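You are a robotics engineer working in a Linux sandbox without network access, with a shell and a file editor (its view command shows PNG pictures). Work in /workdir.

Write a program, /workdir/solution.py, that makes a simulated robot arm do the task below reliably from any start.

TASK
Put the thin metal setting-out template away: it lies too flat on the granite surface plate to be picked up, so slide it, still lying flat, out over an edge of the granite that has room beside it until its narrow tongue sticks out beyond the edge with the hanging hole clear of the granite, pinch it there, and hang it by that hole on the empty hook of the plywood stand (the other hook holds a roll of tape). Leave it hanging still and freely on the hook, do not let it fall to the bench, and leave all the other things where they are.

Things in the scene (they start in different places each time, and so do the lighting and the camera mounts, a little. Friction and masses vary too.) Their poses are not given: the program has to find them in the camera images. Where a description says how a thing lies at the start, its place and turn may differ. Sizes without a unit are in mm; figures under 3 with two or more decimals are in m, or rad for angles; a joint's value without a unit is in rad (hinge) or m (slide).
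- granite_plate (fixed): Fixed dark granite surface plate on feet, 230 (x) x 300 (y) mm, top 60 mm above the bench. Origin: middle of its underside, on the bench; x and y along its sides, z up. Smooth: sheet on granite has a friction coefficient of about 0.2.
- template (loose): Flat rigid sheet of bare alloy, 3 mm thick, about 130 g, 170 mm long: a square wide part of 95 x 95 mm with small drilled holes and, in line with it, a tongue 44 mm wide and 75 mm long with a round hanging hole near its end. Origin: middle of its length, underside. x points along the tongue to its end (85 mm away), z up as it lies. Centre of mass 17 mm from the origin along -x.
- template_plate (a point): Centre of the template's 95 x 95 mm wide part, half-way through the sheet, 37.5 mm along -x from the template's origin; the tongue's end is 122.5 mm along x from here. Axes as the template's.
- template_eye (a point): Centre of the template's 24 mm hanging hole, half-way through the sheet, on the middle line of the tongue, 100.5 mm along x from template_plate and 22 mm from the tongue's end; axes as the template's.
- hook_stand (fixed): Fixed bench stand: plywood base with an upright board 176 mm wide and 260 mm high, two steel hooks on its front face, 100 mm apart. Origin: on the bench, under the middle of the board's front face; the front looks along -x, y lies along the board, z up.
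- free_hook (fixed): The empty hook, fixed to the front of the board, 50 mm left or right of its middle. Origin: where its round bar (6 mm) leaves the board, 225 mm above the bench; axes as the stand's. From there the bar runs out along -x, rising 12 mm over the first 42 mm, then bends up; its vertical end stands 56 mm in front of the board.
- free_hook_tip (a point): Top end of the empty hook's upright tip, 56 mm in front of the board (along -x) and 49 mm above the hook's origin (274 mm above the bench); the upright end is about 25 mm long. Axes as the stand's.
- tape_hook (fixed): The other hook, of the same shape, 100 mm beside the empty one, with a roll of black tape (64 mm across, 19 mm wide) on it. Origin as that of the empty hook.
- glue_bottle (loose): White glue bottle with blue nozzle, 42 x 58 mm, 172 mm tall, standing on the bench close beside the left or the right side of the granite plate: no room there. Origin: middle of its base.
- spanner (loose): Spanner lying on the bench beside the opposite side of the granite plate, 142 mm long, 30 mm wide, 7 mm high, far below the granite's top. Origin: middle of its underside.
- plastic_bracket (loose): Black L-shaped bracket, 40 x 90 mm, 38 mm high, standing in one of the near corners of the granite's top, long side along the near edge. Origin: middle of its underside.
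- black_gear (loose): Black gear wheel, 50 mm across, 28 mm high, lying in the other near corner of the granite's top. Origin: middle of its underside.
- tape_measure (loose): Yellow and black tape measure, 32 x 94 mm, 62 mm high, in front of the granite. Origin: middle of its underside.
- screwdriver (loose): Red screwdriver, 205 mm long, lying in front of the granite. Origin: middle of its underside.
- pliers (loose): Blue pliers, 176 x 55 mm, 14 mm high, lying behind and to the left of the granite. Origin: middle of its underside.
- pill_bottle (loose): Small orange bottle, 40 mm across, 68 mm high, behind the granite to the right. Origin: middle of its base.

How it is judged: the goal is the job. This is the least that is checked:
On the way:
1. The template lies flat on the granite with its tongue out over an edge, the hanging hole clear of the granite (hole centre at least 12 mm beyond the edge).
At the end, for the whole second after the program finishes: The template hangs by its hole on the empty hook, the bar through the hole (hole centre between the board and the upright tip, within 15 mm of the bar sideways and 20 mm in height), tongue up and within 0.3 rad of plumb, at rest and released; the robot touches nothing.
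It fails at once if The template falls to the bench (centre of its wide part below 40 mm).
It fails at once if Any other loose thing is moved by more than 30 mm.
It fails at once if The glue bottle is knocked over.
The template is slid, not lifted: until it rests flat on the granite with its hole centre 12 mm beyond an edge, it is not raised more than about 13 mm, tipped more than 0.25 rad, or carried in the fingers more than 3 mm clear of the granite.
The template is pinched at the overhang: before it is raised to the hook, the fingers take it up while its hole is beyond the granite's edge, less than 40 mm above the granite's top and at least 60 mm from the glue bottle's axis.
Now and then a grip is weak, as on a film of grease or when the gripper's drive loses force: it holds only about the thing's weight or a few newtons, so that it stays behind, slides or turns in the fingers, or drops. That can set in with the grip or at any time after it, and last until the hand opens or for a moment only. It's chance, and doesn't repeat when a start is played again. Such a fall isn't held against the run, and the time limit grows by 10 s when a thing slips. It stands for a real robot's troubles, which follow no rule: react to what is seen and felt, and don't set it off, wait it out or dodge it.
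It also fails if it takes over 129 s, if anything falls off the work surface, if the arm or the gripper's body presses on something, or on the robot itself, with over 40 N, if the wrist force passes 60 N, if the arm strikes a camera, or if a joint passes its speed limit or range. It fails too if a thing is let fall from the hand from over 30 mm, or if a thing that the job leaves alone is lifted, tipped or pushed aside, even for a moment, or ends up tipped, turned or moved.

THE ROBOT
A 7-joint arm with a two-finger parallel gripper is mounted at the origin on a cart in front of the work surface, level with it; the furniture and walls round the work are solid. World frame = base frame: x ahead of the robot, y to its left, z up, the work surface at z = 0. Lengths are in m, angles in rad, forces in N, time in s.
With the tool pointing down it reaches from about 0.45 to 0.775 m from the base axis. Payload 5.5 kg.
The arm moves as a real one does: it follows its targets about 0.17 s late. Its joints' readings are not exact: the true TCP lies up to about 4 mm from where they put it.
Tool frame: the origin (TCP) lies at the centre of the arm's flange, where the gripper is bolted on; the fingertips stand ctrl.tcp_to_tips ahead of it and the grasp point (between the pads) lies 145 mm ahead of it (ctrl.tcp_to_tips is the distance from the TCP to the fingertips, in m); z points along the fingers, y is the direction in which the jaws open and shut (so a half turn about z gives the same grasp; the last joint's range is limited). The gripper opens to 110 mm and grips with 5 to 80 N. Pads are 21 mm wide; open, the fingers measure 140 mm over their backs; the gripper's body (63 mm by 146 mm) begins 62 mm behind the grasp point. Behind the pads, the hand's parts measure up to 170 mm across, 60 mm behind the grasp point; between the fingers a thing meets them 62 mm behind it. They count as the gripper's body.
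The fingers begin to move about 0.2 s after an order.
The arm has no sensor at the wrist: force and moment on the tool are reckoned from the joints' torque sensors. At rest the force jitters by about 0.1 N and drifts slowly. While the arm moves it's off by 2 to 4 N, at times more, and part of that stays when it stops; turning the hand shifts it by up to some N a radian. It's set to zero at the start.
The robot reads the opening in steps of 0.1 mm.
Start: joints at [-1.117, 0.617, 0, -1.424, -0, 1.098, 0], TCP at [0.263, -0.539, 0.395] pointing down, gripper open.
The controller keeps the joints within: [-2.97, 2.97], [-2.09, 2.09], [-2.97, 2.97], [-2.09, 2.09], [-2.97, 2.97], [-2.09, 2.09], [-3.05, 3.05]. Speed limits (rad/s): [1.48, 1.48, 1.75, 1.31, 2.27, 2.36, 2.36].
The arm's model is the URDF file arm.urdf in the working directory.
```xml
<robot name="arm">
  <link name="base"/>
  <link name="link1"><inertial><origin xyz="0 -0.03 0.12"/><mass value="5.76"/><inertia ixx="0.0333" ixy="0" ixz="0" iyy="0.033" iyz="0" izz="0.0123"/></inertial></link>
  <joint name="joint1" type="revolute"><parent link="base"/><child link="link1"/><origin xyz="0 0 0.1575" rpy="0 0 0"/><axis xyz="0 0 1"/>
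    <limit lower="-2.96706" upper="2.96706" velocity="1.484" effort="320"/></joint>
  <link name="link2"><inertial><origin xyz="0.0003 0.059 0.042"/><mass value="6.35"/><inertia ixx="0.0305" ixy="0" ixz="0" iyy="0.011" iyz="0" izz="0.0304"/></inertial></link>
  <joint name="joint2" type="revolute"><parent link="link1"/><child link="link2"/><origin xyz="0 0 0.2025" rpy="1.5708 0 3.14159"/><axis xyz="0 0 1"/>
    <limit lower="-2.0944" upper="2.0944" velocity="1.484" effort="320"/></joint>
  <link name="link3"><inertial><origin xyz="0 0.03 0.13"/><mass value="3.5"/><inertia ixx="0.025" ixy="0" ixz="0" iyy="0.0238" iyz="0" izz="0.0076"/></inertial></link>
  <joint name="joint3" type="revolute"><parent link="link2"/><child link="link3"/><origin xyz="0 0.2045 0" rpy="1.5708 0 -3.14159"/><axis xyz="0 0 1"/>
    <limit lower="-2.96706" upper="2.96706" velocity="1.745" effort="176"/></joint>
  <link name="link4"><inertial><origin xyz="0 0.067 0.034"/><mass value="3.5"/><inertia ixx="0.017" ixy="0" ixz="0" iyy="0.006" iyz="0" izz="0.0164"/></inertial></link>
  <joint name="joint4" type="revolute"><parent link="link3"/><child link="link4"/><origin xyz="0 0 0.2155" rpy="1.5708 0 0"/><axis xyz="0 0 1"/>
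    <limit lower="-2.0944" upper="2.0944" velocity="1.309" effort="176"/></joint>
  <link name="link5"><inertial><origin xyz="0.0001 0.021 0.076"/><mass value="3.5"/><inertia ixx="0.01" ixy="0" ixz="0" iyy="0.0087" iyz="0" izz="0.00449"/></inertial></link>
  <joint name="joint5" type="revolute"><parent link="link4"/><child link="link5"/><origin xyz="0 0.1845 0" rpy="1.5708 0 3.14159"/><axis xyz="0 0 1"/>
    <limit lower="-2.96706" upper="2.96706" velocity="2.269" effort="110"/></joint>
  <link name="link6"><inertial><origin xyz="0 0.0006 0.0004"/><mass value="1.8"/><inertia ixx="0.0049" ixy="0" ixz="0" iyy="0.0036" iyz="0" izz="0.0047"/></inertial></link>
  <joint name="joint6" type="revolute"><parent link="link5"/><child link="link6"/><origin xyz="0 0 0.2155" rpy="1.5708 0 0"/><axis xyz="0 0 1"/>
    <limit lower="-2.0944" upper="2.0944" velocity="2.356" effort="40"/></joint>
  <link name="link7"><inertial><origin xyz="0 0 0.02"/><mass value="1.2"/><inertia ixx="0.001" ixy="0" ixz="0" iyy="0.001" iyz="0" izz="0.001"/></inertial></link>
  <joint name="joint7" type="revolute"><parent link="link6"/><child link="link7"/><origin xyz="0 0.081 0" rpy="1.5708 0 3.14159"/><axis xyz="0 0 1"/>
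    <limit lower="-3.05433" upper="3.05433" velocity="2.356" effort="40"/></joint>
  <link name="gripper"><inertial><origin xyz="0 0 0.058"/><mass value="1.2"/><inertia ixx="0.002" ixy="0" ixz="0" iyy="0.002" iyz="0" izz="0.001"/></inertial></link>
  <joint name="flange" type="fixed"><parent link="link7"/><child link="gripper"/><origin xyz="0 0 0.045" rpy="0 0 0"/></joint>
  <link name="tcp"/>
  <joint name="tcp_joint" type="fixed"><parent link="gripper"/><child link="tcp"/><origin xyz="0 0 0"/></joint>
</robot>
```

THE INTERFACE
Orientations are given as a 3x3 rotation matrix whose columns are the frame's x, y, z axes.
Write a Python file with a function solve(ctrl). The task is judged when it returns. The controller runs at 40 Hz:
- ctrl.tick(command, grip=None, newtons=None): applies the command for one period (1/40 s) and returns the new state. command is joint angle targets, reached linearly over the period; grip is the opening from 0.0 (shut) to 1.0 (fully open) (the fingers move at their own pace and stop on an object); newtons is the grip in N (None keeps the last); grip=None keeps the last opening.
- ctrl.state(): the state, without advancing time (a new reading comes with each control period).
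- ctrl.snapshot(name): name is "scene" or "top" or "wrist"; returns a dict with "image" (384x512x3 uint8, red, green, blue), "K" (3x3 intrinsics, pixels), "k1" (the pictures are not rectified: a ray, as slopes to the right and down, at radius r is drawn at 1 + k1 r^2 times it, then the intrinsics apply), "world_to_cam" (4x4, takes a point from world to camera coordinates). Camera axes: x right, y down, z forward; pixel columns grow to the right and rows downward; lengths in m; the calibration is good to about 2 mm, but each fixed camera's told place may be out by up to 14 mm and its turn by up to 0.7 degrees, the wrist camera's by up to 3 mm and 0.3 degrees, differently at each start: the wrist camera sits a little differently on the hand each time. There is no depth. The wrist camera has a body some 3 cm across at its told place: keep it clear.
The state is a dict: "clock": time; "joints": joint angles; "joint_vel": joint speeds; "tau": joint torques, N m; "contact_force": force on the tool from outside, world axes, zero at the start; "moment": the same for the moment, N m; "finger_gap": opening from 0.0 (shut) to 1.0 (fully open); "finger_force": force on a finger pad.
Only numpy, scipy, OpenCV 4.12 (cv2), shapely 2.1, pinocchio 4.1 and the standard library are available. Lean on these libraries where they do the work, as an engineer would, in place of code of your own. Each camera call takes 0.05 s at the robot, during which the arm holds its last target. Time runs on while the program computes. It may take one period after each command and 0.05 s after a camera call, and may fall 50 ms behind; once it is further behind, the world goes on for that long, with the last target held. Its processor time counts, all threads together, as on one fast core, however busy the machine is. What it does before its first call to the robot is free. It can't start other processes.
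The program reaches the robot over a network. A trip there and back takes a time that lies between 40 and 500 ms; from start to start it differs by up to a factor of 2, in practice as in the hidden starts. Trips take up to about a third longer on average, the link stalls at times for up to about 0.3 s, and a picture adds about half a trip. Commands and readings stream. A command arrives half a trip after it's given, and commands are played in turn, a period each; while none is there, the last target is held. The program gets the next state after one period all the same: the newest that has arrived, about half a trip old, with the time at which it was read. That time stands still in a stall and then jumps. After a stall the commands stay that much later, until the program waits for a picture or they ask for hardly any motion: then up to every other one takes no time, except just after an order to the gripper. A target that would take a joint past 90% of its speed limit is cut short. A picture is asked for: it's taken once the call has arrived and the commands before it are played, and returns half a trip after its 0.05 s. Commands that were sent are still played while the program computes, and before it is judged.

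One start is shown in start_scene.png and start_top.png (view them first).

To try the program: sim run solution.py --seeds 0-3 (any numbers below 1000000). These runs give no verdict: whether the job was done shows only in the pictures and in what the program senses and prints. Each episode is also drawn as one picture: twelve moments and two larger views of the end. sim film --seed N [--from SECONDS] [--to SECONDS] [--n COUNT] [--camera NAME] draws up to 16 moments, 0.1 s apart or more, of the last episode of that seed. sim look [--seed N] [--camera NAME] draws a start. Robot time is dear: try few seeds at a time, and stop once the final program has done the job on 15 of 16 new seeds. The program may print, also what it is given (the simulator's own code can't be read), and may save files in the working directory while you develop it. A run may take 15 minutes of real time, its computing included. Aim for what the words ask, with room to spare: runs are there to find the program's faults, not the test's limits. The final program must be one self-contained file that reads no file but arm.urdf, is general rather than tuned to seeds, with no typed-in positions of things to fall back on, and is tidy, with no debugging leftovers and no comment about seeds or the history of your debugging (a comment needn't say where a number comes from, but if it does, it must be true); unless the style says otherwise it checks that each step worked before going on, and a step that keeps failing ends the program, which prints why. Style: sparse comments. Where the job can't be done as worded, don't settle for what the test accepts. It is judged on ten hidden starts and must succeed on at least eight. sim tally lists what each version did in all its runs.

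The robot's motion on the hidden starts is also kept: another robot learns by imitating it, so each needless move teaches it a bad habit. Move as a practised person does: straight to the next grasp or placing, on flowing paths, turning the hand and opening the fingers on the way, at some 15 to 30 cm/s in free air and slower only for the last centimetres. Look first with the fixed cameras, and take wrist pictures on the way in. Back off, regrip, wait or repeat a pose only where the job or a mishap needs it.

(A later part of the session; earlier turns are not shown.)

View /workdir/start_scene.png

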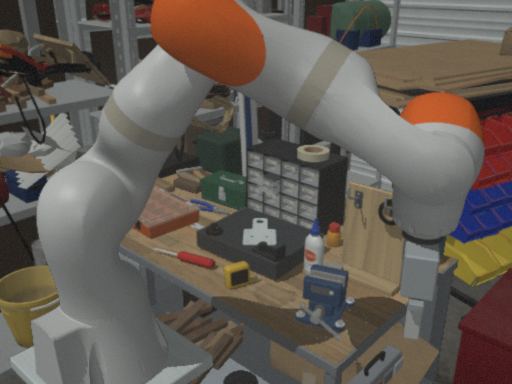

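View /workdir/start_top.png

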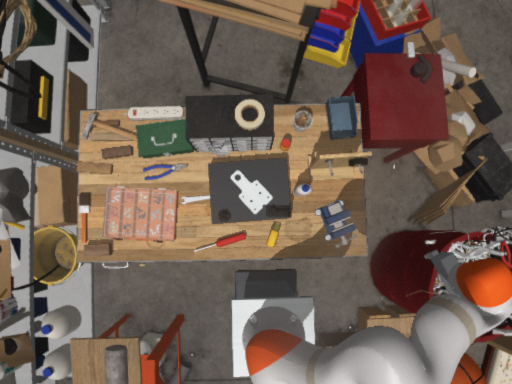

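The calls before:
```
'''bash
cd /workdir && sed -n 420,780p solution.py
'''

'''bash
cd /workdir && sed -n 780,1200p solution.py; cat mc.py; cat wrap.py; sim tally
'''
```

```text
        choices.append(found)
    found = max(choices, key=lambda c: c[0][1] + c[1][1])
    if min(score for _, score in found) < 0.2:
        raise Failure("the bracket and the gear are not to be seen from above")
    return np.vstack([balls(pose, rim(shape, step, z)) for (pose, _), (shape, _, _, height) in zip(found, things)
                      for step, z in ((0.01, LYING_Z), (0.02, GRANITE_TOP + height))])


def find_pill_bottle(top, granite):
    cap = np.clip((top.red - 2 * top.green) / 40, 0, 1)
    corner = apply(granite, [GRANITE_HALF[0] + 0.07, -GRANITE_HALF[1], 0])[:2]
    pose, score = search(top, [(cap, ring(0.012, 0.068), 1), (cap, ring(0.028, 0.068), -1)], corner - 0.1, corner + 0.1, [0])
    return balls(pose, [[0, 0, 0.055]], 0.022) if score > 0.4 else np.empty((0, 4))


def find_vice(top):
    """The bench vice's anvil, body and jaws as obstacles; its frame is at the rear edge of the anvil."""
    blue = np.clip((top.cool / (top.red + top.blue + 20) - 0.04) / 0.16, 0, 1)
    steel = (1 - top.wood) * (1 - blue) * np.minimum(top.grey / 130, 1)
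    parts = [(steel, rim(shapely.box(-0.031, -0.02, -0.003, 0.02), 0.012, 0.105), 1),
             (steel, grid([0.003, -0.039], np.linspace(-0.018, 0.018, 4), [0.105]), -0.5),
             (blue, grid([-0.042, -0.055, -0.104, -0.116], np.linspace(-0.04, 0.04, 5), [0.1]), 1),
             (top.wood, grid([-0.045, -0.06, -0.1, -0.115], [-0.05], [0.1]), 0.5)]
    pose, _ = search(top, parts, *WORKSPACE, np.arange(-np.pi, np.pi, 0.15), 5 * MM)
    yaws = heading(pose) + np.arange(-0.15, 0.16, 0.03)
    pose, score = search(top, parts, pose[:2, 3] - 0.012, pose[:2, 3] + 0.012, yaws, 1.5 * MM)
    report("vice", float(score), flat_pose(pose))
    blocks = ((-0.034, -0.024, 0, 0.024), 0.006, 0.106), ((-0.034, -0.036, 0, 0.036), 0.012, 0.085), ((-0.125, -0.044, -0.04, 0.044), 0.012, 0.11)
    return np.vstack([balls(pose, rim(shapely.box(*corners), step, z)) for corners, step, z in blocks]) if score > 1.3 else np.empty((0, 4))


def hook_balls(hook):
    line = shapely.LineString(HOOK_LINE[:, ::2])
    xz = shapely.get_coordinates(shapely.line_interpolate_point(line, np.linspace(0, 1, 9), normalized=True))
    return balls(hook, np.insert(xz, 1, 0, axis=1), BAR_RADIUS)


class Scene:
    """Where the things that stay put are, as the top camera shows them and the wrist camera corrects them."""

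    def __init__(self, top):
        self.granite = find_granite(top)
        self.hook, self.hook_side = find_hook(top)
        glue, glue_side = find_glue(top, self.granite)
        self.free_side = -glue_side
        self.clutter = np.vstack([glue, find_bracket_and_gear(top, self.granite),
                                  find_pill_bottle(top, self.granite), find_vice(top)])
        self.top_error = np.eye(4)

    def correct(self, change):
        self.granite, self.hook, self.top_error = change @ self.granite, change @ self.hook, change @ self.top_error
        self.clutter[:, :3] = apply(change, self.clutter[:, :3])

    def hook_edges(self, camera):
        other = HOOK_LINE[1:] - [0, self.hook_side * 0.1, 0]
        return np.concatenate([bar_edges(camera, HOOK_LINE, (16, 3, 2, 8)), bar_edges(camera, other, (2, 2, 5))])

    def obstacles(self, with_hook=True):
        other = self.hook @ frame(y=-self.hook_side * 0.1)
        board = grid([0], -self.hook_side * 0.05 + np.linspace(-0.088, 0.088, 12), np.arange(0.035, -0.17, -0.018))
        tape = ring(0.023, 0, 12)[:, ::-1] + [-0.016, 0, -0.015]
        behind = grid([GRANITE_HALF[0] + 0.045], np.arange(-0.1, 0.2, 0.02), [LYING_Z, 0.15, 0.2, 0.25])
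        parts = [self.clutter, balls(self.hook, board), hook_balls(other), balls(other, tape, 0.012),
                 balls(self.granite, behind, 0.01)]
        return np.vstack(parts + [hook_balls(self.hook)] * with_hook)

    def all_obstacles(self):
        """The obstacles, and the granite as well."""
        slab = np.vstack([rim(SLAB, 0.015, GRANITE_TOP), grid(*(np.arange(0.02 - h, h, 0.03) for h in GRANITE_HALF), [GRANITE_TOP])])
        return np.vstack([self.obstacles(), balls(self.granite, slab)])

    def overhang(self, sheets, x=0.0, y=0.0):
        """How far a point of the flat template lies beyond the free edge."""
        points = (between(self.granite, frames(sheets)) @ [x, y, 0, 1])[:, :2]
        return self.free_side * points[:, 1] - GRANITE_HALF[1]


# ---------------------------------------------------------------- planning

# Solids are rounded boxes: rows of (centre, half size, rounding).
TEMPLATE_SOLIDS = np.array([[-100.5, 0, 0, 44.5, 44.5, 0, 3], [-15.5, 0, 0, 34.5, 19, 0, 3]]) * MM
AMPLE = 0.045
PINCH_X = -20 * MM
PINCH_GAP = 58 * MM
TRIAL_LIFT = 30 * MM
SKIM = 1.2 * MM  # fingertips above the surface when they hold the edges of the lying sheet


def hand_solids(gap):
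    y = gap / MM / 2
    return np.array([[0, y + 7.5, -25, 11, 7.5, 37.5, 0], [0, -y - 7.5, -25, 11, 7.5, 37.5, 0],
                     [0, 0, -103.5, 31.5, max(73, y + 30), 41.5, 0], [-76, 4, -125, 10, 10, 10, 8],
                     [0, 0, -188, 0, 0, 0, 56], [0, 0, -271, 0, 0, 0, 80]]) * MM


def clearance(poses, solids, obstacles):
    """For each pose (4x4) of the solids, their least distance from the obstacles, up to AMPLE."""
    least = np.full(len(poses), AMPLE, np.float32)
    poses, obstacles = poses.astype(np.float32), obstacles.astype(np.float32)
    for first in range(0, len(poses), 128):
        turns, places, room = poses[first:first + 128, :3, :3], poses[first:first + 128, :3, 3], least[first:first + 128]
        for solid in solids.astype(np.float32):
            centres, extents = turns @ solid[:3] + places, np.abs(turns) @ solid[3:6] + solid[6] + AMPLE
            close = obstacles[((obstacles[:, :3] + obstacles[:, 3:] > (centres - extents).min(0))
                               & (obstacles[:, :3] - obstacles[:, 3:] < (centres + extents).max(0))).all(1)]
            if len(close):
                axes = turns.transpose(2, 0, 1)
                beyond = np.abs(axes @ close[:, :3].T - (axes * centres).sum(2, keepdims=True)) - solid[3:6, None, None]
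                distance = np.sqrt((np.maximum(beyond, 0) ** 2).sum(0)) + np.minimum(beyond.max(0), 0)
                np.minimum(room, (distance - close[:, 3]).min(1) - solid[6], out=room)
    return least


def hand_clearance(hands, gap, obstacles):
    """Clearance of the hand, the wrist and the forearm's fork to the right of the wrist."""
    T = hand_frames(hands)
    wrist = T[:, :3, 3] - WRIST_BACK * T[:, :3, 2]
    bearing = np.arctan2(wrist[:, 1], wrist[:, 0]) + ELBOW / 2
    forearm = np.c_[np.cos(bearing), np.sin(bearing), np.full(len(T), -0.7)]
    fork = T.copy()
    fork[:, :3, 3] = wrist + 0.055 * unit(np.cross(T[:, :3, 2], forearm))
    least = np.minimum(clearance(T, hand_solids(gap), obstacles), clearance(fork, np.array([[0, 0, 0, 0, 0, 0, 0.055]]), obstacles))
    reachable = np.linalg.norm(wrist - SHOULDER, axis=1) > SHORTEST_REACH
    return np.where(reachable, least, -1.0).reshape(np.shape(hands)[:-1])


def sheet_clearance(sheets, obstacles):
    return clearance(frames(sheets), TEMPLATE_SOLIDS, obstacles).reshape(np.shape(sheets)[:-1])


class Grip:
    """How the template sits in the hand: the eye in the hand's frame, and the hand's lean towards the tongue's end."""

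    def __init__(self, eye, lean):
        self.eye, self.lean = np.asarray(eye), lean

    @classmethod
    def at(cls, x, depth, lean=0.0):
        """Held at x along the sheet, which crosses the pads `depth` ahead of their middle."""
        return cls([x * np.cos(lean), 0, depth + x * np.sin(lean)], lean)

    def sheet_in_hand(self):
        return frame(*self.eye, 0, 0, np.pi - self.lean)

    def hands(self, sheets):
        hands = np.multiply(sheets, [1, 1, 1, 1, 1, -1]) - [0, 0, 0, 0, 0, self.lean]
        hands[..., :3] -= (hand_frames(hands)[:, :3, :3] @ self.eye).reshape(hands[..., :3].shape)
        return hands


def pinch_grip(lean):
    return Grip.at(PINCH_X, 2 * MM, lean)


def skim_grip(x):
    return Grip.at(x, TIP + SKIM - SHEET / 2)


def threading(hook, twist, roll, lag):
    """Control poses of the template from above the hook's tip to its seat on the bar.

    Twist turns it about the upright, roll swings its wide part sideways, and lag delays its swing down to plumb.
    """
    seat = -26 - 26 * np.sin(twist)
    rest = seat_height(seat * MM) / MM
    steps = [(-56, 58, 40, 0.7, 1), (-56, 42, 40, 0.7, 1), (-55.5, 27, 44, 0.7, 1), (-50.5, 18, 56 - 6 * lag, 0.8, 1),
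             (-43, 14.5, 72 - 16 * lag, 0.9, 1), (seat - 3, rest + 13, 83 - 19 * lag, 1, 1),
             (seat, rest + 10, 88 - 6 * lag, 1, 0.5), (seat, rest, 89, 1, 0)]
    control = []
    for x, z, slope, twist_share, roll_share in steps:
        x, z, slope, yaw, tilt = np.broadcast_arrays(x * MM, z * MM, slope * DEG, twist_share * twist, roll_share * roll)
        control.append(np.c_[apply(hook, np.c_[x, 0 * x, z]), heading(hook) + yaw, tilt, -slope])
    return np.array(control)


def plan_hang(scene, grip):
    """The plainest threading that keeps clear and in reach, and its clearance."""
    best = None
    for rolls, lags in ([0], [0]), ([-20, -10, 0, 10], [0, 0.5, 1]):
        twist, roll, lag = grid(np.arange(-8, 33, 4) * DEG, np.array(rolls) * DEG, lags).T
        control = threading(scene.hook, twist, roll, lag)
        sheets = curve(*control, samples=25)
        room = np.minimum(hand_clearance(grip.hands(sheets[::2]), PINCH_GAP, scene.obstacles()).min(0),
                          sheet_clearance(sheets, scene.obstacles(with_hook=False)).min(0) + 0.002)
        best = (np.minimum(room, 0.012) - 0.003 * (np.abs(twist) + np.abs(roll)) - 0.0005 * lag).argmax()
        if room[best] > 0.01:
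            break
    report("  hang", grip.lean / DEG, twist[best] / DEG, roll[best] / DEG, lag[best], room[best])
    return control[:, best], room[best]


def plan_retreat(scene, hand):
    """The open hand's way back and up from the hook, to where the camera sees the whole template."""
    back, bulge, dip = grid([0.04, 0.06], [-0.012, 0, 0.012], [0.45, 0.6]).T
    goals = hand + np.c_[-back * np.cos(hand[3]), -back * np.sin(hand[3]), 0 * back + 0.06, 0 * back, 0 * back, -dip]
    middles = (hand + goals) / 2 + np.outer(bulge, [1, 0, 1, 0, 0, 0])
    hands = curve(hand, middles, goals, samples=12)
    room = hand_clearance(hands[1:], PINCH_GAP, scene.obstacles())
    return hands[:, (np.minimum(room, 0.012).sum(0) - 0.01 * np.abs(bulge)).argmax()]


def pinch_room(scene, sheets, lean):
    """Clearance for a pinch of the overhanging tongue, coming down from a little above."""
    hands = pinch_grip(lean).hands(sheets)
    return hand_clearance(np.stack([hands, raised(hands, 0.03)]), PINCH_GAP, scene.obstacles()).min(0)


def finger_room(scene, sheets):
    """How far beyond the granite's edge the open fingers stand at the pinch."""
    return np.minimum(*(scene.overhang(sheets, PINCH_X - 0.014, s * (PINCH_GAP / 2 + 0.015)) for s in (-1, 1)))


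def plan_overhang(scene):
    """Where to leave the template at the free edge, and how far to lean the hand to pinch it there."""
    x, skew = grid(np.arange(-0.01, 0.066, 0.005), np.arange(0, 0.46, 0.15)).T
    side, zero = scene.free_side, np.zeros(len(x))
    plates = np.c_[apply(scene.granite, np.c_[x, zero, zero + LYING_Z]), heading(scene.granite) + side * (np.pi / 2 + skew), zero, zero]
    sheets = shifted(plates, -PLATE_X)
    sheets[:, :3] += np.outer(0.008 - finger_room(scene, sheets), side * scene.granite[:3, 1])
    obstacles = scene.obstacles()
    common = np.minimum(sheet_clearance(sheets, obstacles), hand_clearance(skim_grip(-0.072).hands(sheets), FULL_GAP, obstacles))
    options = []
    for lean in np.array([0, 10, 20]) * DEG:
        room = np.minimum(common, pinch_room(scene, sheets, lean))
        hang_room = plan_hang(scene, pinch_grip(lean))[1]
        merit = np.minimum(room, 0.022) + min(hang_room, 0.012) + 0.012 * lean - 0.004 * skew - 0.02 * x
        options.append((merit.max(), room[merit.argmax()], sheets[merit.argmax()], lean))
    _, room, sheet, lean = max(options, key=lambda option: option[0])
    if room < 0:
        raise Failure("there is no room for the hand beside the granite's free edge")
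    return sheet, lean


def plan_slide(scene, sheet, goal):
    """How to hold the lying template, the opening to come down with, and its path over the granite."""
    obstacles = scene.obstacles()
    holds = (skim_grip(-0.072), PLATE_WIDTH), (skim_grip(-0.033), TONGUE_WIDTH)
    grip, width = max(holds, key=lambda hold: min(0.008, hand_clearance(hold[0].hands(sheet), hold[1] + 0.012, obstacles)))
    start, end = shifted(sheet, PLATE_X), shifted(goal, PLATE_X)
    ahead, across, early, along, late = grid([0, 0.02, 0.04], [-0.025, 0, 0.025], [0.03, 0.3], [0.2, 0.6], [0.55, 0.9]).T
    first, second = np.tile(start, (2, len(ahead), 1))
    first[:, :3] += np.c_[ahead, across] @ scene.granite[:3, :2].T
    first[:, 3] += early * (end[3] - start[3])
    second[:, :3] = first[:, :3] + along[:, None] * (end[:3] - first[:, :3])
    second[:, :3] += np.outer((end[:3] - second[:, :3]) @ scene.granite[:3, 0], scene.granite[:3, 0]) * 0.6
    second[:, 3] += late * (end[3] - start[3])
    plates = curve(start, first, second, end, samples=20)
    sheets = shifted(plates, -PLATE_X)
    room = np.minimum(sheet_clearance(sheets, obstacles), hand_clearance(grip.hands(sheets), width, obstacles))
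    travel = np.r_[[0 * ahead], np.linalg.norm(np.diff(plates[..., :2], axis=0), axis=2).cumsum(0)]
    shortfall = np.maximum(np.minimum(room[0] + 0.4 * travel, 0.015) - room, 0).max(0)
    best = (10 * shortfall + travel[-1]).argmin()
    if room[:, best].min() < min(room[0, 0] - 0.002, 0):
        raise Failure("there is no clear way to slide the template to the edge")
    return grip, width, sheets[:, best]


def plan_way(scene, start, goal, room_of, margin=0.025):
    """The shortest of several arched paths between two poses that keeps a margin in room_of(poses, obstacles)."""
    level, a, b = grid([0, 0.18, 0.26, 0.34], range(3), range(3)).T

    def via(pose, choice, rise):
        sidesteps = 0.05 * np.array([[0, 0], [-1, 0], unit(scene.granite[:2, 3] - pose[:2])])
        return np.c_[pose[:2] + sidesteps[choice.astype(int)], np.maximum(level, pose[2] + rise)]

    points = curve(start[:3], via(start, a, 0), via(goal + 0.15 * (start - goal) * [1, 1, 0, 0, 0, 0], b, 0.01), goal[:3], samples=22)
    travel = np.linalg.norm(np.diff(points, axis=0, prepend=points[:1]), axis=2).cumsum(0)
    share = (1 - np.cos(np.pi * travel / travel[-1]))[..., None] / 2
    poses = np.concatenate([points, start[3:] + share * (goal - start)[3:]], -1)
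    room = room_of(poses, scene.all_obstacles())
    wanted = np.minimum(np.minimum(room[0] + 0.15 * travel, room[-1] + 0.15 * (travel[-1] - travel)), margin)
    best = (10 * np.maximum(wanted - room, 0).max(0) + travel[-1]).argmin()
    report("  way", level[best], a[best], b[best], room[:, best].min(), room[[0, -1], best])
    if room[:, best].min() < min(room[0, 0], room[-1, 0], 0) - 0.002:
        raise Failure("there is no clear way for the hand")
    return poses[:, best]


def plan_lay_down(scene, sheet, lean):
    """Hand poses that stand a dangling template on its rear edge and swing it down flat at the overhang."""
    slope, length = np.linspace(np.pi / 2, 0, 20), PINCH_X - REAR_X
    end = raised(pinch_grip(lean).hands(sheet), 2 * MM)
    options = []
    for most in np.array([40, 30, 20]) * DEG:
        hands = shifted(np.tile(end, (len(slope), 1)), length * (np.cos(slope) - 1))
        hands[:, 2] += (length - 3 * MM) * np.sin(slope)
        hands[:, 5] = -np.interp(slope, [20 * DEG, 65 * DEG], [lean, most])
        options.append(hands)
    return max(options, key=lambda hands: min(hand_clearance(hands, TONGUE_WIDTH, scene.obstacles()).min(), 0.006))


# ---------------------------------------------------------------- the arm

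class Kinematics:
    def __init__(self):
        self.model = pin.buildModelFromUrdf("arm.urdf")
        self.data = self.model.createData()
        self.tcp = self.model.getFrameId("tcp")
        self.to_hand = frame(z=GRASP_REACH)

    def hand(self, q):
        pin.framesForwardKinematics(self.model, self.data, q)
        return self.data.oMf[self.tcp].homogeneous @ self.to_hand

    def joints(self, hands, q):
        """Joint angles along a path of hand poses, each solved from the one before."""
        path = []
        for goal, elbow in zip(hand_frames(hands) @ np.linalg.inv(self.to_hand), np.linspace(q[2], ELBOW, len(hands))):
            q = np.r_[q[:2], elbow, q[3:]]
            for _ in range(40):
                jacobian = pin.computeFrameJacobian(self.model, self.data, q, self.tcp, pin.LOCAL_WORLD_ALIGNED)
                jacobian[:, 2] = 0
                now = pin.updateFramePlacement(self.model, self.data, self.tcp)
                error = np.concatenate([goal[:3, 3] - now.translation, pin.log3(goal[:3, :3] @ now.rotation.T)])
                if np.abs(error).max() < 2e-5:
                    break
                step = jacobian.T @ np.linalg.solve(jacobian @ jacobian.T + 1e-6 * np.eye(6), error)
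                q += step * min(1, 0.3 / np.abs(step).max())
            else:
                raise Failure(f"the hand cannot reach {goal[:3, 3].round(3)}")
            if (np.abs(q) > JOINT_RANGE - 0.005).any():
                raise Failure(f"a joint would leave its range: {q.round(2)}")
            path.append(q)
        return np.array(path)


def timed(path, seconds, blend):
    """Commands along a joint path whose steps take at least the given times, with all changes of speed eased."""
    seconds = np.maximum(seconds, (np.abs(np.diff(path, axis=0)) / (0.7 * JOINT_SPEED)).max(1))
    clock = np.r_[0, np.cumsum(seconds + 1e-9)]
    window = np.hanning(int(blend / PERIOD) + 2)[1:-1]
    ticks = np.pad(np.linspace(0, clock[-1], int(clock[-1] / PERIOD) + 2), (len(window) - 2, len(window) - 1), "edge")
    return np.column_stack([np.convolve(np.interp(ticks, clock, joint), window / window.sum(), "valid") for joint in path.T])


class Arm:
    def __init__(self, ctrl):
        self.kinematics = Kinematics()
        self.ctrl = ctrl
        self.state = ctrl.state()
        self.q = np.array(self.state["joints"])
        self.pose = self.hand_pose(self.q)
        self.order, self.trail = None, []
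        self.mount_told = self.mount = None

    @property
    def gap(self):
        return self.state["finger_gap"] * FULL_GAP

    def hand_pose(self, q):
        return pose_of(self.kinematics.hand(q) @ frame(pitch=np.pi)) * [1, 1, 1, 1, 1, -1]

    @property
    def force(self):
        return self.state["contact_force"]

    def holds(self, width):
        return abs(self.gap - width) < 0.003

    def fingers(self, gap=None, newtons=None, delay=0.0):
        """An order for the gripper, sent along with the arm's commands."""
```

```text
        """An order for the gripper, sent along with the arm's commands."""
        self.order = round(delay / PERIOD), {"grip": None if gap is None else min(gap / FULL_GAP, 1.0), "newtons": newtons}

    def tick(self, q):
        ticks, order = self.order or (0, {})
        self.order = (ticks - 1, order) if ticks else None
        self.q, self.state = q, self.ctrl.tick(q, **({} if ticks else order))

    def wait(self, seconds, until=lambda: False):
        for _ in range(round(seconds / PERIOD)):
            self.tick(self.q)
            if until():
                return True
        return False

    def play(self, commands, holding=None):
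        """Stream joint targets, braking on a knock or when what is held is lost; True if played to the end."""
        self.trail, calm = [self.q], self.force
        for q in commands:
            self.tick(q)
            self.trail.append(q)
            knocked = np.linalg.norm(self.force - calm) > KNOCK
            if knocked or holding and not self.holds(holding):
                step = q - self.trail[-2]
                for share in np.linspace(0.85, 0, 7):
                    self.tick(self.q + share * step)
                    self.trail.append(self.q)
                if knocked:
                    raise Failure("the hand has run into something")
                return False
        return True

    def move(self, *legs, blend=0.4, holding=None):
        """Follow legs of (hand poses, speed) as one flowing motion."""
        hands = np.vstack([self.pose] + [path for path, _ in legs])
        speeds = np.concatenate([np.full(len(path), speed) for path, speed in legs])
        steps = np.diff(hands, axis=0)
        lengths = np.maximum(np.linalg.norm(steps[:, :3], axis=1), 0.06 * np.linalg.norm(steps[:, 3:], axis=1))
        done = self.play(timed(self.kinematics.joints(hands, self.q), lengths / speeds, blend), holding)
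        self.pose = hands[-1] if done else self.hand_pose(self.q)
        return done

    def retrace(self):
        self.play(self.trail[::-1])
        self.pose = self.hand_pose(self.q)

    def descend(self, hand):
        """Come straight down onto a pose from above it, slowly for the last centimetre."""
        near = raised(hand, 0.01)
        self.move((curve(self.pose, raised(hand, 0.65 * (self.pose[2] - hand[2])), near), 0.16), (curve(near, hand), 0.035))

    def close_on(self, width, newtons):
        """Close the fingers; True if they come to rest on something of that width."""
        self.fingers(0.0, newtons)
        readings = []

        def settled():
            readings.append((self.state["clock"], self.gap))
            recent = {clock: gap for clock, gap in readings if clock > readings[-1][0] - 0.07}
            return self.gap < width - 0.004 or self.holds(width) and len(recent) > 1 and np.ptp(list(recent.values())) < 0.0003

        self.wait(2.0, settled)
        return self.holds(width)

    def open_to(self, gap):
        self.fingers(gap, 20)
        if not self.wait(3.0, lambda: self.gap > gap - 0.005):
            raise Failure("the fingers do not open")

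    def calibrate_camera(self):
        """At rest, place the wrist camera on the hand by its picture of the pads."""
        view = View(self.ctrl.snapshot("wrist"))
        hand = self.kinematics.hand(self.q)
        pads = pad_edges(self.gap)
        shifts = np.arange(-6, 6.1, 1) * MM
        start = best_start(view, -view.grey, lambda _: pads, hand @ frames(grid(shifts, shifts, shifts[::2], [0], [0], [0])))
        seen, share = fit(view, -view.grey, lambda _: pads, hand, (0.003, 0.003, 0.003, 0, 0, 0), start, spans=(3, 2))
        if share < 0.4:
            raise Failure("the wrist camera does not show the pads")
        self.mount_told, self.mount = between(hand, view.pose), between(seen, view.pose)

    def look(self, settle=0.1):
        """A wrist picture with the gripper masked out; its `hand` is where the hand stood."""
        self.wait(settle)
        view = View(self.ctrl.snapshot("wrist"))
        self.state = self.ctrl.state()
        view.hand = view.pose @ np.linalg.inv(self.mount_told)
        view.pose = view.hand @ self.mount
        for s in (-1, 1):
            view.hide(apply(view.hand, grid([-0.012, 0.012], s * (self.gap / 2 + np.array([0, 0.016])), [-0.07, TIP + MM])))
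        view.hide(apply(view.hand, grid([-0.033, 0.03], [-0.085, 0.085], [-0.071])))
        view.free[:3] = view.free[:, :3] = view.free[:, -3:] = 0
        return view


# ---------------------------------------------------------------- the job

def report(*args):
    print(*[np.round(a, 4) if isinstance(a, (float, np.ndarray, np.floating)) else a for a in args])


class Job:
    def __init__(self, ctrl):
        self.arm = Arm(ctrl)
        self.ctrl = ctrl
        self.home = self.arm.pose
        self.scene = self.overhang = self.lean = None

    def run(self):
        sheet = self.survey()
        for _ in range(5):
            if sheet[2] > GRANITE_TOP / 2:
                sheet, grip = self.bring_to_edge(sheet), pinch_grip(self.lean)
            else:
                grip = skim_grip(PINCH_X)
            if not self.take_up(sheet, grip):
                print("The template did not come up squarely; taking it again.")
                sheet = self.let_go(sheet, grip)
            elif self.hang(raised(sheet, TRIAL_LIFT), grip):
                print("The template hangs still on the empty hook.")
                return
            elif self.arm.holds(TONGUE_WIDTH):
                print("The template has moved in the fingers; laying it down to take it again.")
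                sheet = self.lay_down(grip)
            else:
                print("The template has dropped; looking for it.")
                sheet = self.find_fallen()
        raise Failure("the template keeps slipping")

    def go(self, hand, gap, margin=0.025):
        self.arm.fingers(gap, 20)
        way = plan_way(self.scene, self.arm.pose, hand, lambda hands, obstacles: hand_clearance(hands, gap, obstacles), margin)
        self.arm.move((way, 0.3), blend=0.6)

    def hover(self, seen):
        """Go above the template as the top camera shows it, and find it with the wrist camera."""
        gap = PLATE_WIDTH + 0.012
        hands = np.array([raised(skim_grip(-0.085).hands(flat_pose(seen)), z) for z in (0.075, 0.12, 0.18, 0.26)])
        self.go(hands[np.minimum(hand_clearance(hands, gap, self.scene.all_obstacles()), 0.02).argmax()], gap, margin=0.045)
        for _ in range(2):
            view = self.arm.look()
            sheet = refine_template(view, seen, 0.04)
            if sheet is not None:
                return view, flat_pose(sheet)
        raise Failure("the wrist camera does not show the template lying flat")

    def survey(self):
        """Find everything from above, then tie that picture to the arm by one from the wrist."""
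        top = View(self.ctrl.snapshot("top"))
        scene = self.scene = Scene(top)
        seen = find_template(top, scene.granite[:2, 3] - 0.1, scene.granite[:2, 3] + 0.1, LYING_Z)
        if seen is None:
            raise Failure("the template is not to be seen on the granite")
        self.arm.calibrate_camera()
        view, sheet = self.hover(seen)
        scene.correct(frames(sheet)[0] @ np.linalg.inv(seen))
        granite, share = fit(view, view.cool, granite_edges, scene.granite, (0.002, 0.002, 0, 0.012, 0, 0), spans=(8, 4, 2))
        if share > 0.3:
            scene.correct(granite @ np.linalg.inv(scene.granite))
        self.overhang, self.lean = plan_overhang(scene)
        report("survey", share, flat_pose(scene.granite), flat_pose(scene.hook), scene.hook_side, self.overhang, self.lean, self.arm.state["clock"])
        return sheet

    def hold_edges(self, hand, width, newtons):
        """Close on the edges of the lying sheet, the fingertips just clear of what it lies on."""
        arm = self.arm
        arm.descend(hand)
        free = arm.force[2]
        for _ in range(4):
            held = arm.close_on(width, newtons)
            pressing = arm.force[2] - free > 6
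            report("edges", held, arm.force[2] - free, arm.state["clock"])
            if held and not pressing:
                return
            if not pressing:
                arm.open_to(width + 0.012)
            arm.move((curve(arm.pose, raised(arm.pose, (0.8 if pressing else -1.2) * MM)), 0.01), blend=0.1)
            arm.wait(0.8 * pressing)
        raise Failure("the fingertips do not find the template's edges")

    def bring_to_edge(self, sheet):
        """Slide the template until its tongue stands out over the free edge with room for the pinch."""
        arm, scene = self.arm, self.scene
        for slides in range(4):
            report("room", finger_room(scene, sheet), pinch_room(scene, sheet[None], self.lean), arm.state["clock"])
            if finger_room(scene, sheet)[0] > 0.003 and pinch_room(scene, sheet[None], self.lean)[0] > 0:
                return sheet
            if slides == 3:
                raise Failure("the template does not follow the fingers to the edge")
            goal = np.r_[self.overhang[:2], sheet[2], self.overhang[3:]]
            grip, width, sheets = plan_slide(scene, sheet, goal)
            hands = grip.hands(sheets)
            arm.fingers(width + 0.012)
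            self.hold_edges(hands[0], width, 6)
            # Sinking a little on the way keeps the sheet's weight on the granite.
            hands[:, 2] = arm.pose[2] - np.minimum(np.arange(len(hands)), 3) * 0.1 * MM
            arm.move((hands, 0.11))
            sheet = self.let_go(goal, pinch_grip(self.lean), width)

    def let_go(self, sheet, grip, width=TONGUE_WIDTH):
        """Release the lying template, rise to above the pinch, and see where it lies."""
        arm = self.arm
        arm.open_to(width + 0.013)
        arm.fingers(PINCH_GAP, delay=0.3)
        arm.move((curve(arm.pose, raised(arm.pose, 0.04), raised(grip.hands(sheet), 0.04)), 0.15))
        view = arm.look()
        pose = refine_template(view, frames(sheet)[0], 0.008)
        if pose is None:
            pose = refine_template(view, frames(sheet)[0], 0.04, 0.4)
        return self.find_fallen() if pose is None else np.r_[pose[:2, 3], sheet[2], heading(pose), 0, 0]

    def check_grip(self, view, grip):
        """The grip as the picture shows it, or None if the template has slipped."""
        pose = find_held(view, grip) if self.arm.holds(TONGUE_WIDTH) else None
        if pose is None:
            return None
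        local = between(view.hand, pose)
        seen = Grip(local[:3, 3], np.arctan2(-local[2, 0], -local[0, 0]))
        return seen if abs(seen.lean - grip.lean) < 6 * DEG and np.linalg.norm(seen.eye - grip.eye) < 0.005 else None

    def take_up(self, sheet, grip):
        """Pinch the tongue and lift a little; if the template does not follow, set it back."""
        arm = self.arm
        arm.fingers(PINCH_GAP)
        if sheet[2] < GRANITE_TOP / 2:
            if hand_clearance(grip.hands(sheet), PINCH_GAP, self.scene.all_obstacles()) < 0:
                raise Failure("the template has fallen where the hand cannot reach it")
            self.hold_edges(grip.hands(sheet), TONGUE_WIDTH, 40)
        else:
            arm.descend(grip.hands(sheet))
            if not arm.close_on(TONGUE_WIDTH, 40):
                return False
        arm.move((curve(arm.pose, raised(arm.pose, TRIAL_LIFT)), 0.12), blend=0.3)
        report("lifted", arm.gap, arm.state["finger_force"], arm.state["clock"])
        if self.check_grip(arm.look(), grip):
            return True
        if arm.holds(TONGUE_WIDTH):
            arm.retrace()
        return False

    def find_hook(self, view):
        scene = self.scene
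        shifts, yaws = np.arange(-12, 12.1, 1.2) * MM, np.linspace(-0.08, 0.08, 5)
        start = best_start(view, view.metal, scene.hook_edges, scene.hook @ frames(grid(shifts, shifts, [0], yaws, [0], [0])))
        hook, share = fit(view, view.metal, scene.hook_edges, scene.hook, (0.01, 0.01, 0.002, 0.06, 0, 0), start, spans=(4, 3, 2))
        report("hook", share, flat_pose(between(scene.hook, hook)), self.arm.state["clock"])
        if share < 0.4:
            raise Failure("the wrist camera does not show the empty hook")
        scene.hook = hook

    def hang(self, sheet, grip):
        """Carry the template to the hook, thread it on and let go; False if it slips on the way."""
        arm, scene = self.arm, self.scene

        def room_of(sheets, obstacles):
            return np.minimum(sheet_clearance(sheets, obstacles), hand_clearance(grip.hands(sheets), TONGUE_WIDTH, obstacles))

        before = np.r_[apply(scene.hook, [-0.102, 0.02, 0.095]), heading(scene.hook), 0, -grip.lean - 20 * DEG]
        if not arm.move((grip.hands(plan_way(scene, sheet, before, room_of)), 0.25), blend=0.6, holding=TONGUE_WIDTH):
            return False
        view = arm.look()
        grip = self.check_grip(view, grip)
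        if grip is None:
            return False
        view.hide(apply(view.hand @ grip.sheet_in_hand(), grid([-0.05, 0.023], [-0.023, 0.023], [0])))
        self.find_hook(view)
        control, room = plan_hang(scene, grip)
        report("thread", room, control[-1, 3] - heading(scene.hook), control[0, 4])
        if room < -0.002:
            raise Failure("there is no room to hang the template")
        above = grip.hands(control[0])
        arm.fingers(newtons=12)
        arm.move((curve(arm.pose, raised(above, 0.02), above), 0.12), (grip.hands(curve(*control)), 0.045), blend=0.3, holding=TONGUE_WIDTH)
        pose = find_held(arm.look(), grip) if arm.holds(TONGUE_WIDTH) else None
        report("seated", arm.gap, arm.state["clock"], pose is not None and between(scene.hook, pose)[:3, 3])
        if pose is not None and on_hook(pose, scene.hook):
            arm.open_to(PINCH_GAP)
            arm.move((plan_retreat(scene, arm.pose), 0.15))
        else:
            if not arm.holds(TONGUE_WIDTH):
                arm.open_to(PINCH_GAP)
            arm.retrace()
            if arm.holds(TONGUE_WIDTH):
                return False
        return self.hangs_still()

    def hangs_still(self):
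        """Watch the template until it is at rest on the hook; False if it is not there."""
        corners, misses = [], 0
        for pause in np.tile([0.1, 0.05, 0.2], 20):
            pose = find_hanging(self.arm.look(pause), self.scene.hook)
            if pose is None:
                misses += 1
                if misses == 4 and not corners:
                    return False
                continue
            corners.append(apply(pose, grid([REAR_X], [-PLATE_WIDTH / 2, PLATE_WIDTH / 2], [0])))
            report("  still", np.ptp(corners[-3:], axis=0).max(), self.arm.state["clock"])
            if len(corners) > 2 and np.ptp(corners[-3:], axis=0).max() < 0.001:
                return True
        raise Failure("the template is on the hook but does not come to rest")

    def lay_down(self, grip):
        """Put the template, however it has turned in the fingers, back at the overhang."""
        arm = self.arm

        def room_of(hands, obstacles):
            dangling = raised(hands * [1, 1, 1, 1, 0, 0], -PINCH_X) - [0, 0, 0, 0, 0, np.pi / 2]
            level = clearance(hand_frames(hands) @ pinch_grip(45 * DEG).sheet_in_hand(), TEMPLATE_SOLIDS, obstacles)
            return np.minimum.reduce([hand_clearance(hands, TONGUE_WIDTH, obstacles), sheet_clearance(dangling, obstacles),
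                                      level.reshape(hands.shape[:-1])])

        arc = plan_lay_down(self.scene, self.overhang, self.lean)
        above = raised(arc[0], 0.025)
        if arm.move((plan_way(self.scene, arm.pose, above, room_of), 0.2), blend=0.6, holding=TONGUE_WIDTH):
            arm.fingers(newtons=5)
            if arm.move((curve(above, arc[0]), 0.05), (arc, 0.08), holding=TONGUE_WIDTH):
                return self.let_go(self.overhang, pinch_grip(self.lean))
        return self.find_fallen()

    def find_fallen(self):
        """Clear the top camera's view, and find the template on the granite or on the bench."""
        scene = self.scene
        self.go(self.home, PINCH_GAP)
        top = View(self.ctrl.snapshot("top"))
        top.pose = scene.top_error @ top.pose
        seen = find_template(top, scene.granite[:2, 3] - 0.14, scene.granite[:2, 3] + 0.14, scene.granite[2, 3] + LYING_Z)
        if seen is None or not SLAB.contains(shapely.Point(apply(between(scene.granite, seen), [-0.08, 0, 0])[:2])):
            seen = find_template(top, *WORKSPACE, scene.granite[2, 3] + SHEET / 2)
        if seen is None:
            raise Failure("the fallen template is not to be seen lying flat")
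        return self.hover(seen)[1]


def solve(ctrl):
    try:
        Job(ctrl).run()
    except Failure as failure:
        print("Stopped:", failure)
import solution,sys,time
from solution import *
from multiprocessing import Pool
solution.report=lambda *a:None
np.set_printoptions(precision=3,suppress=True,linewidth=200)
K=Kinematics()
def layout(rng):
    U=rng.uniform
    while True:
        sc=Scene.__new__(Scene); sc.granite=G=frame(U(.51,.57),U(.03,.11),0,U(-.13,.13)); sc.hook_side=rng.choice([-1,1]); S=frame(U(.61,.69),U(-.285,-.2),0,U(-.13,.13))
        sc.hook=S@frame(0,sc.hook_side*.05,HOOK_Z); gs=rng.choice([-1,1]); sc.free_side=-gs; glue=G@frame(U(-.025,.025),gs*U(.192,.202))
        base=shapely.Polygon(apply(S,[[-.05,-.09,0],[.05,-.09,0],[.05,.09,0],[-.05,.09,0]])[:,:2]); slab=shapely.Polygon(apply(G,rim(SLAB,.01))[:,:2])
        if base.distance(slab)<.025 or base.distance(shapely.Point(glue[:2,3]))<.033 or np.hypot(*(glue[:2,3]-[.48,-.178]))<.045: continue
        b=rng.choice([-1,1]); C=np.vstack([balls(G@frame(x,y),rim(sh,st,z)) for x,y,sh,h in ((-.09,b*.101,shapely.box(-.02,-.045,.02,.045),.038),(-.083,-b*.103,shapely.Point(0,0).buffer(.025),.028)) for st,z in ((.01,LYING_Z),(.02,.06+h))])
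        sheet=flat_pose(G@frame(U(-.045,-.008),U(-.04,.04),LYING_Z,U(-.85,.85))@frame(-PLATE_X))
        if sheet_clearance(sheet,C)<.002: continue
        blocks=((-0.034,-0.024,0,0.024),0.006,0.106),((-0.034,-0.036,0,0.036),0.012,0.085),((-0.125,-0.044,-0.04,0.044),0.012,0.11)
        V=np.vstack([balls(frame(.504,-.224,0,.35),rim(shapely.box(*c),st,z)) for c,st,z in blocks])
        gl=np.vstack([balls(glue,[[0,0,z]],r) for z,r in ((0.04,0.029),(0.06,0.029),(0.08,0.029),(0.1,0.026),(0.133,0.016),(0.152,0.009),(0.165,0.007))])
        sc.clutter=np.vstack([gl,C,V,[[U(.69,.74),U(-.09,-.03),.055,.022]]]); sc.gl=gl; sc.V=V
        return sc,sheet
def run(seed):
    sc,sheet=layout(np.random.default_rng(seed)); out=dict(seed=seed,hook=flat_pose(sc.hook)[[0,1,3]],hs=sc.hook_side,side=sc.free_side,glue=sc.gl[0,:2],G=flat_pose(sc.granite)[[0,1,3]]); st='way0'
    try:
        q=np.array([-1.117,0.617,0,-1.424,0,1.098,0]); home=np.array([.263,-.539,.25,-1.117,0,0]); ob=sc.obstacles()
        hv=raised(skim_grip(-.085).hands(sheet),.075); w=plan_way(sc,home,hv,lambda h,o:hand_clearance(h,.107,o),.045); q=K.joints(w,q)[-1]
        st='over'; t=time.process_time(); goal,lean=plan_overhang(sc); out['pinch']=pinch_room(sc,goal[None],lean)[0]; out['lean']=round(lean/DEG)
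        st='slide'; g,wd,sh=plan_slide(sc,sheet,goal); out['t']=time.process_time()-t; c=sheet_clearance(sh,ob); out['slide']=min(c[3:].min(),1); out['dip']=(c.min()-min(c[0],.008)); out['shand']=hand_clearance(g.hands(sh),wd,ob).min(); out['wd']=wd; q=K.joints(g.hands(sh),q)[-1]
        grip=pinch_grip(lean); hop=curve(g.hands(sh[-1]),raised(g.hands(sh[-1]),.04),raised(grip.hands(goal),.04)); out['hop']=hand_clearance(hop,.1,ob).min()
        st='carry'; before=np.r_[apply(sc.hook,[-0.102,0.02,0.095]),heading(sc.hook),0,-grip.lean-20*DEG]
        f=lambda s,o:np.minimum(sheet_clearance(s,o),hand_clearance(grip.hands(s),.044,o)); w=plan_way(sc,raised(goal,.03),before,f); out['carry']=f(w,ob).min(); q=K.joints(grip.hands(w),q)[-1]; qb=q
        st='hang'; ctl,room=plan_hang(sc,grip); out['hang']=room; out['tw']=round((ctl[-1,3]-heading(sc.hook))/DEG); out['roll']=round(ctl[0,4]/DEG); S=curve(*ctl,samples=80); H=grip.hands(S)
        out['hglue']=sheet_clearance(S,sc.gl).min(); out['hvice']=sheet_clearance(S,sc.V).min(); out['hhand']=hand_clearance(H[::8],.058,ob).min()
        Q=K.joints(np.vstack([curve(grip.hands(before),H[0]),H]),q); out['q4']=2.09-np.abs(Q[:,3]).max(); out['q6']=np.abs(Q[:,5]).min()
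        st='retreat'; R=plan_retreat(sc,H[-1]); out['retreat']=hand_clearance(R[1:],.058,ob).min(); K.joints(R,Q[-1])
        st='lay'; arc=plan_lay_down(sc,goal,lean); out['lay']=hand_clearance(arc,.044,ob).min(); K.joints(np.vstack([curve(grip.hands(before),arc[0]),arc]),qb)
    except Failure as e: out['fail']=st+': '+str(e)
    return out
if __name__=='__main__':
    with Pool(4) as p: R=p.map(run,range(int(sys.argv[1])))
    for k in 'pinch slide dip shand hop carry hang hglue hvice hhand q4 q6 retreat lay t lean tw roll wd'.split():
        v=np.array([r[k] for r in R if k in r]); print(k.ljust(8),np.percentile(v,[0,1,3,10,25,50,90,100])*(1e3 if k not in('lean','tw','roll','t','q6') else 1))
    for r in R:
        if 'fail' in r or r['hang']<.004 or r['pinch']<.005 or r['retreat']<.003: print({k:(np.round(v,3).tolist() if not isinstance(v,str) else v) for k,v in r.items() if k in 'seed hook hs side glue G fail pinch hang hglue hvice hhand tw roll lean retreat'.split()})

import pickle as _pk, os as _os, traceback as _tb
_solve = solve
class _Rec:
    def __init__(s, c): s.c=c; s.shots=[]; s.log=[]; s.tcp_to_tips=c.tcp_to_tips
    def state(s): return s.c.state()
    def tick(s, q, **k):
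        st=s.c.tick(q, **k); s.log.append((q,k,st)); return st
    def snapshot(s, n):
        r=s.c.snapshot(n); s.shots.append((n,r,s.c.state(),len(s.log))); return r
def solve(ctrl):
    r=_Rec(ctrl)
    try: _solve(r)
    except Exception: print(_tb.format_exc())
    name='data/r%06d.pkl'%(int(abs(r.shots[0][1]['world_to_cam'][0,3])*1e7)%1000000)
    _pk.dump((r.shots,r.log),open(name,'wb')); print('saved',name)
version 1, cap.py: 2 runs, on seeds 0-1; peak wrist force 0 N, highest fall 0 mm, largest shift of a thing to be left alone 0 mm
version 2, cap.py: 10 runs, on seeds 2-11; peak wrist force 0 N, highest fall 0 mm, largest shift of a thing to be left alone 0 mm
version 3, ex1.py: 1 runs, on seeds 1; peak wrist force 2 N, highest fall 0 mm, largest shift of a thing to be left alone 0 mm
version 4, ex2.py: 1 runs, on seeds 1; peak wrist force 11 N, highest fall 0 mm, largest shift of a thing to be left alone 0 mm
version 5, dev.py: 1 runs, on seeds 1; peak wrist force 6 N, highest fall 0 mm, largest shift of a thing to be left alone 0 mm
version 6, dev.py: 1 runs, on seeds 0; peak wrist force 2 N, highest fall 0 mm, largest shift of a thing to be left alone 0 mm
version 7, dev.py: 2 runs, on seeds 0,2; peak wrist force 8 N, highest fall 1 mm, largest shift of a thing to be left alone 0 mm
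The program as it stands hasn't run.
```

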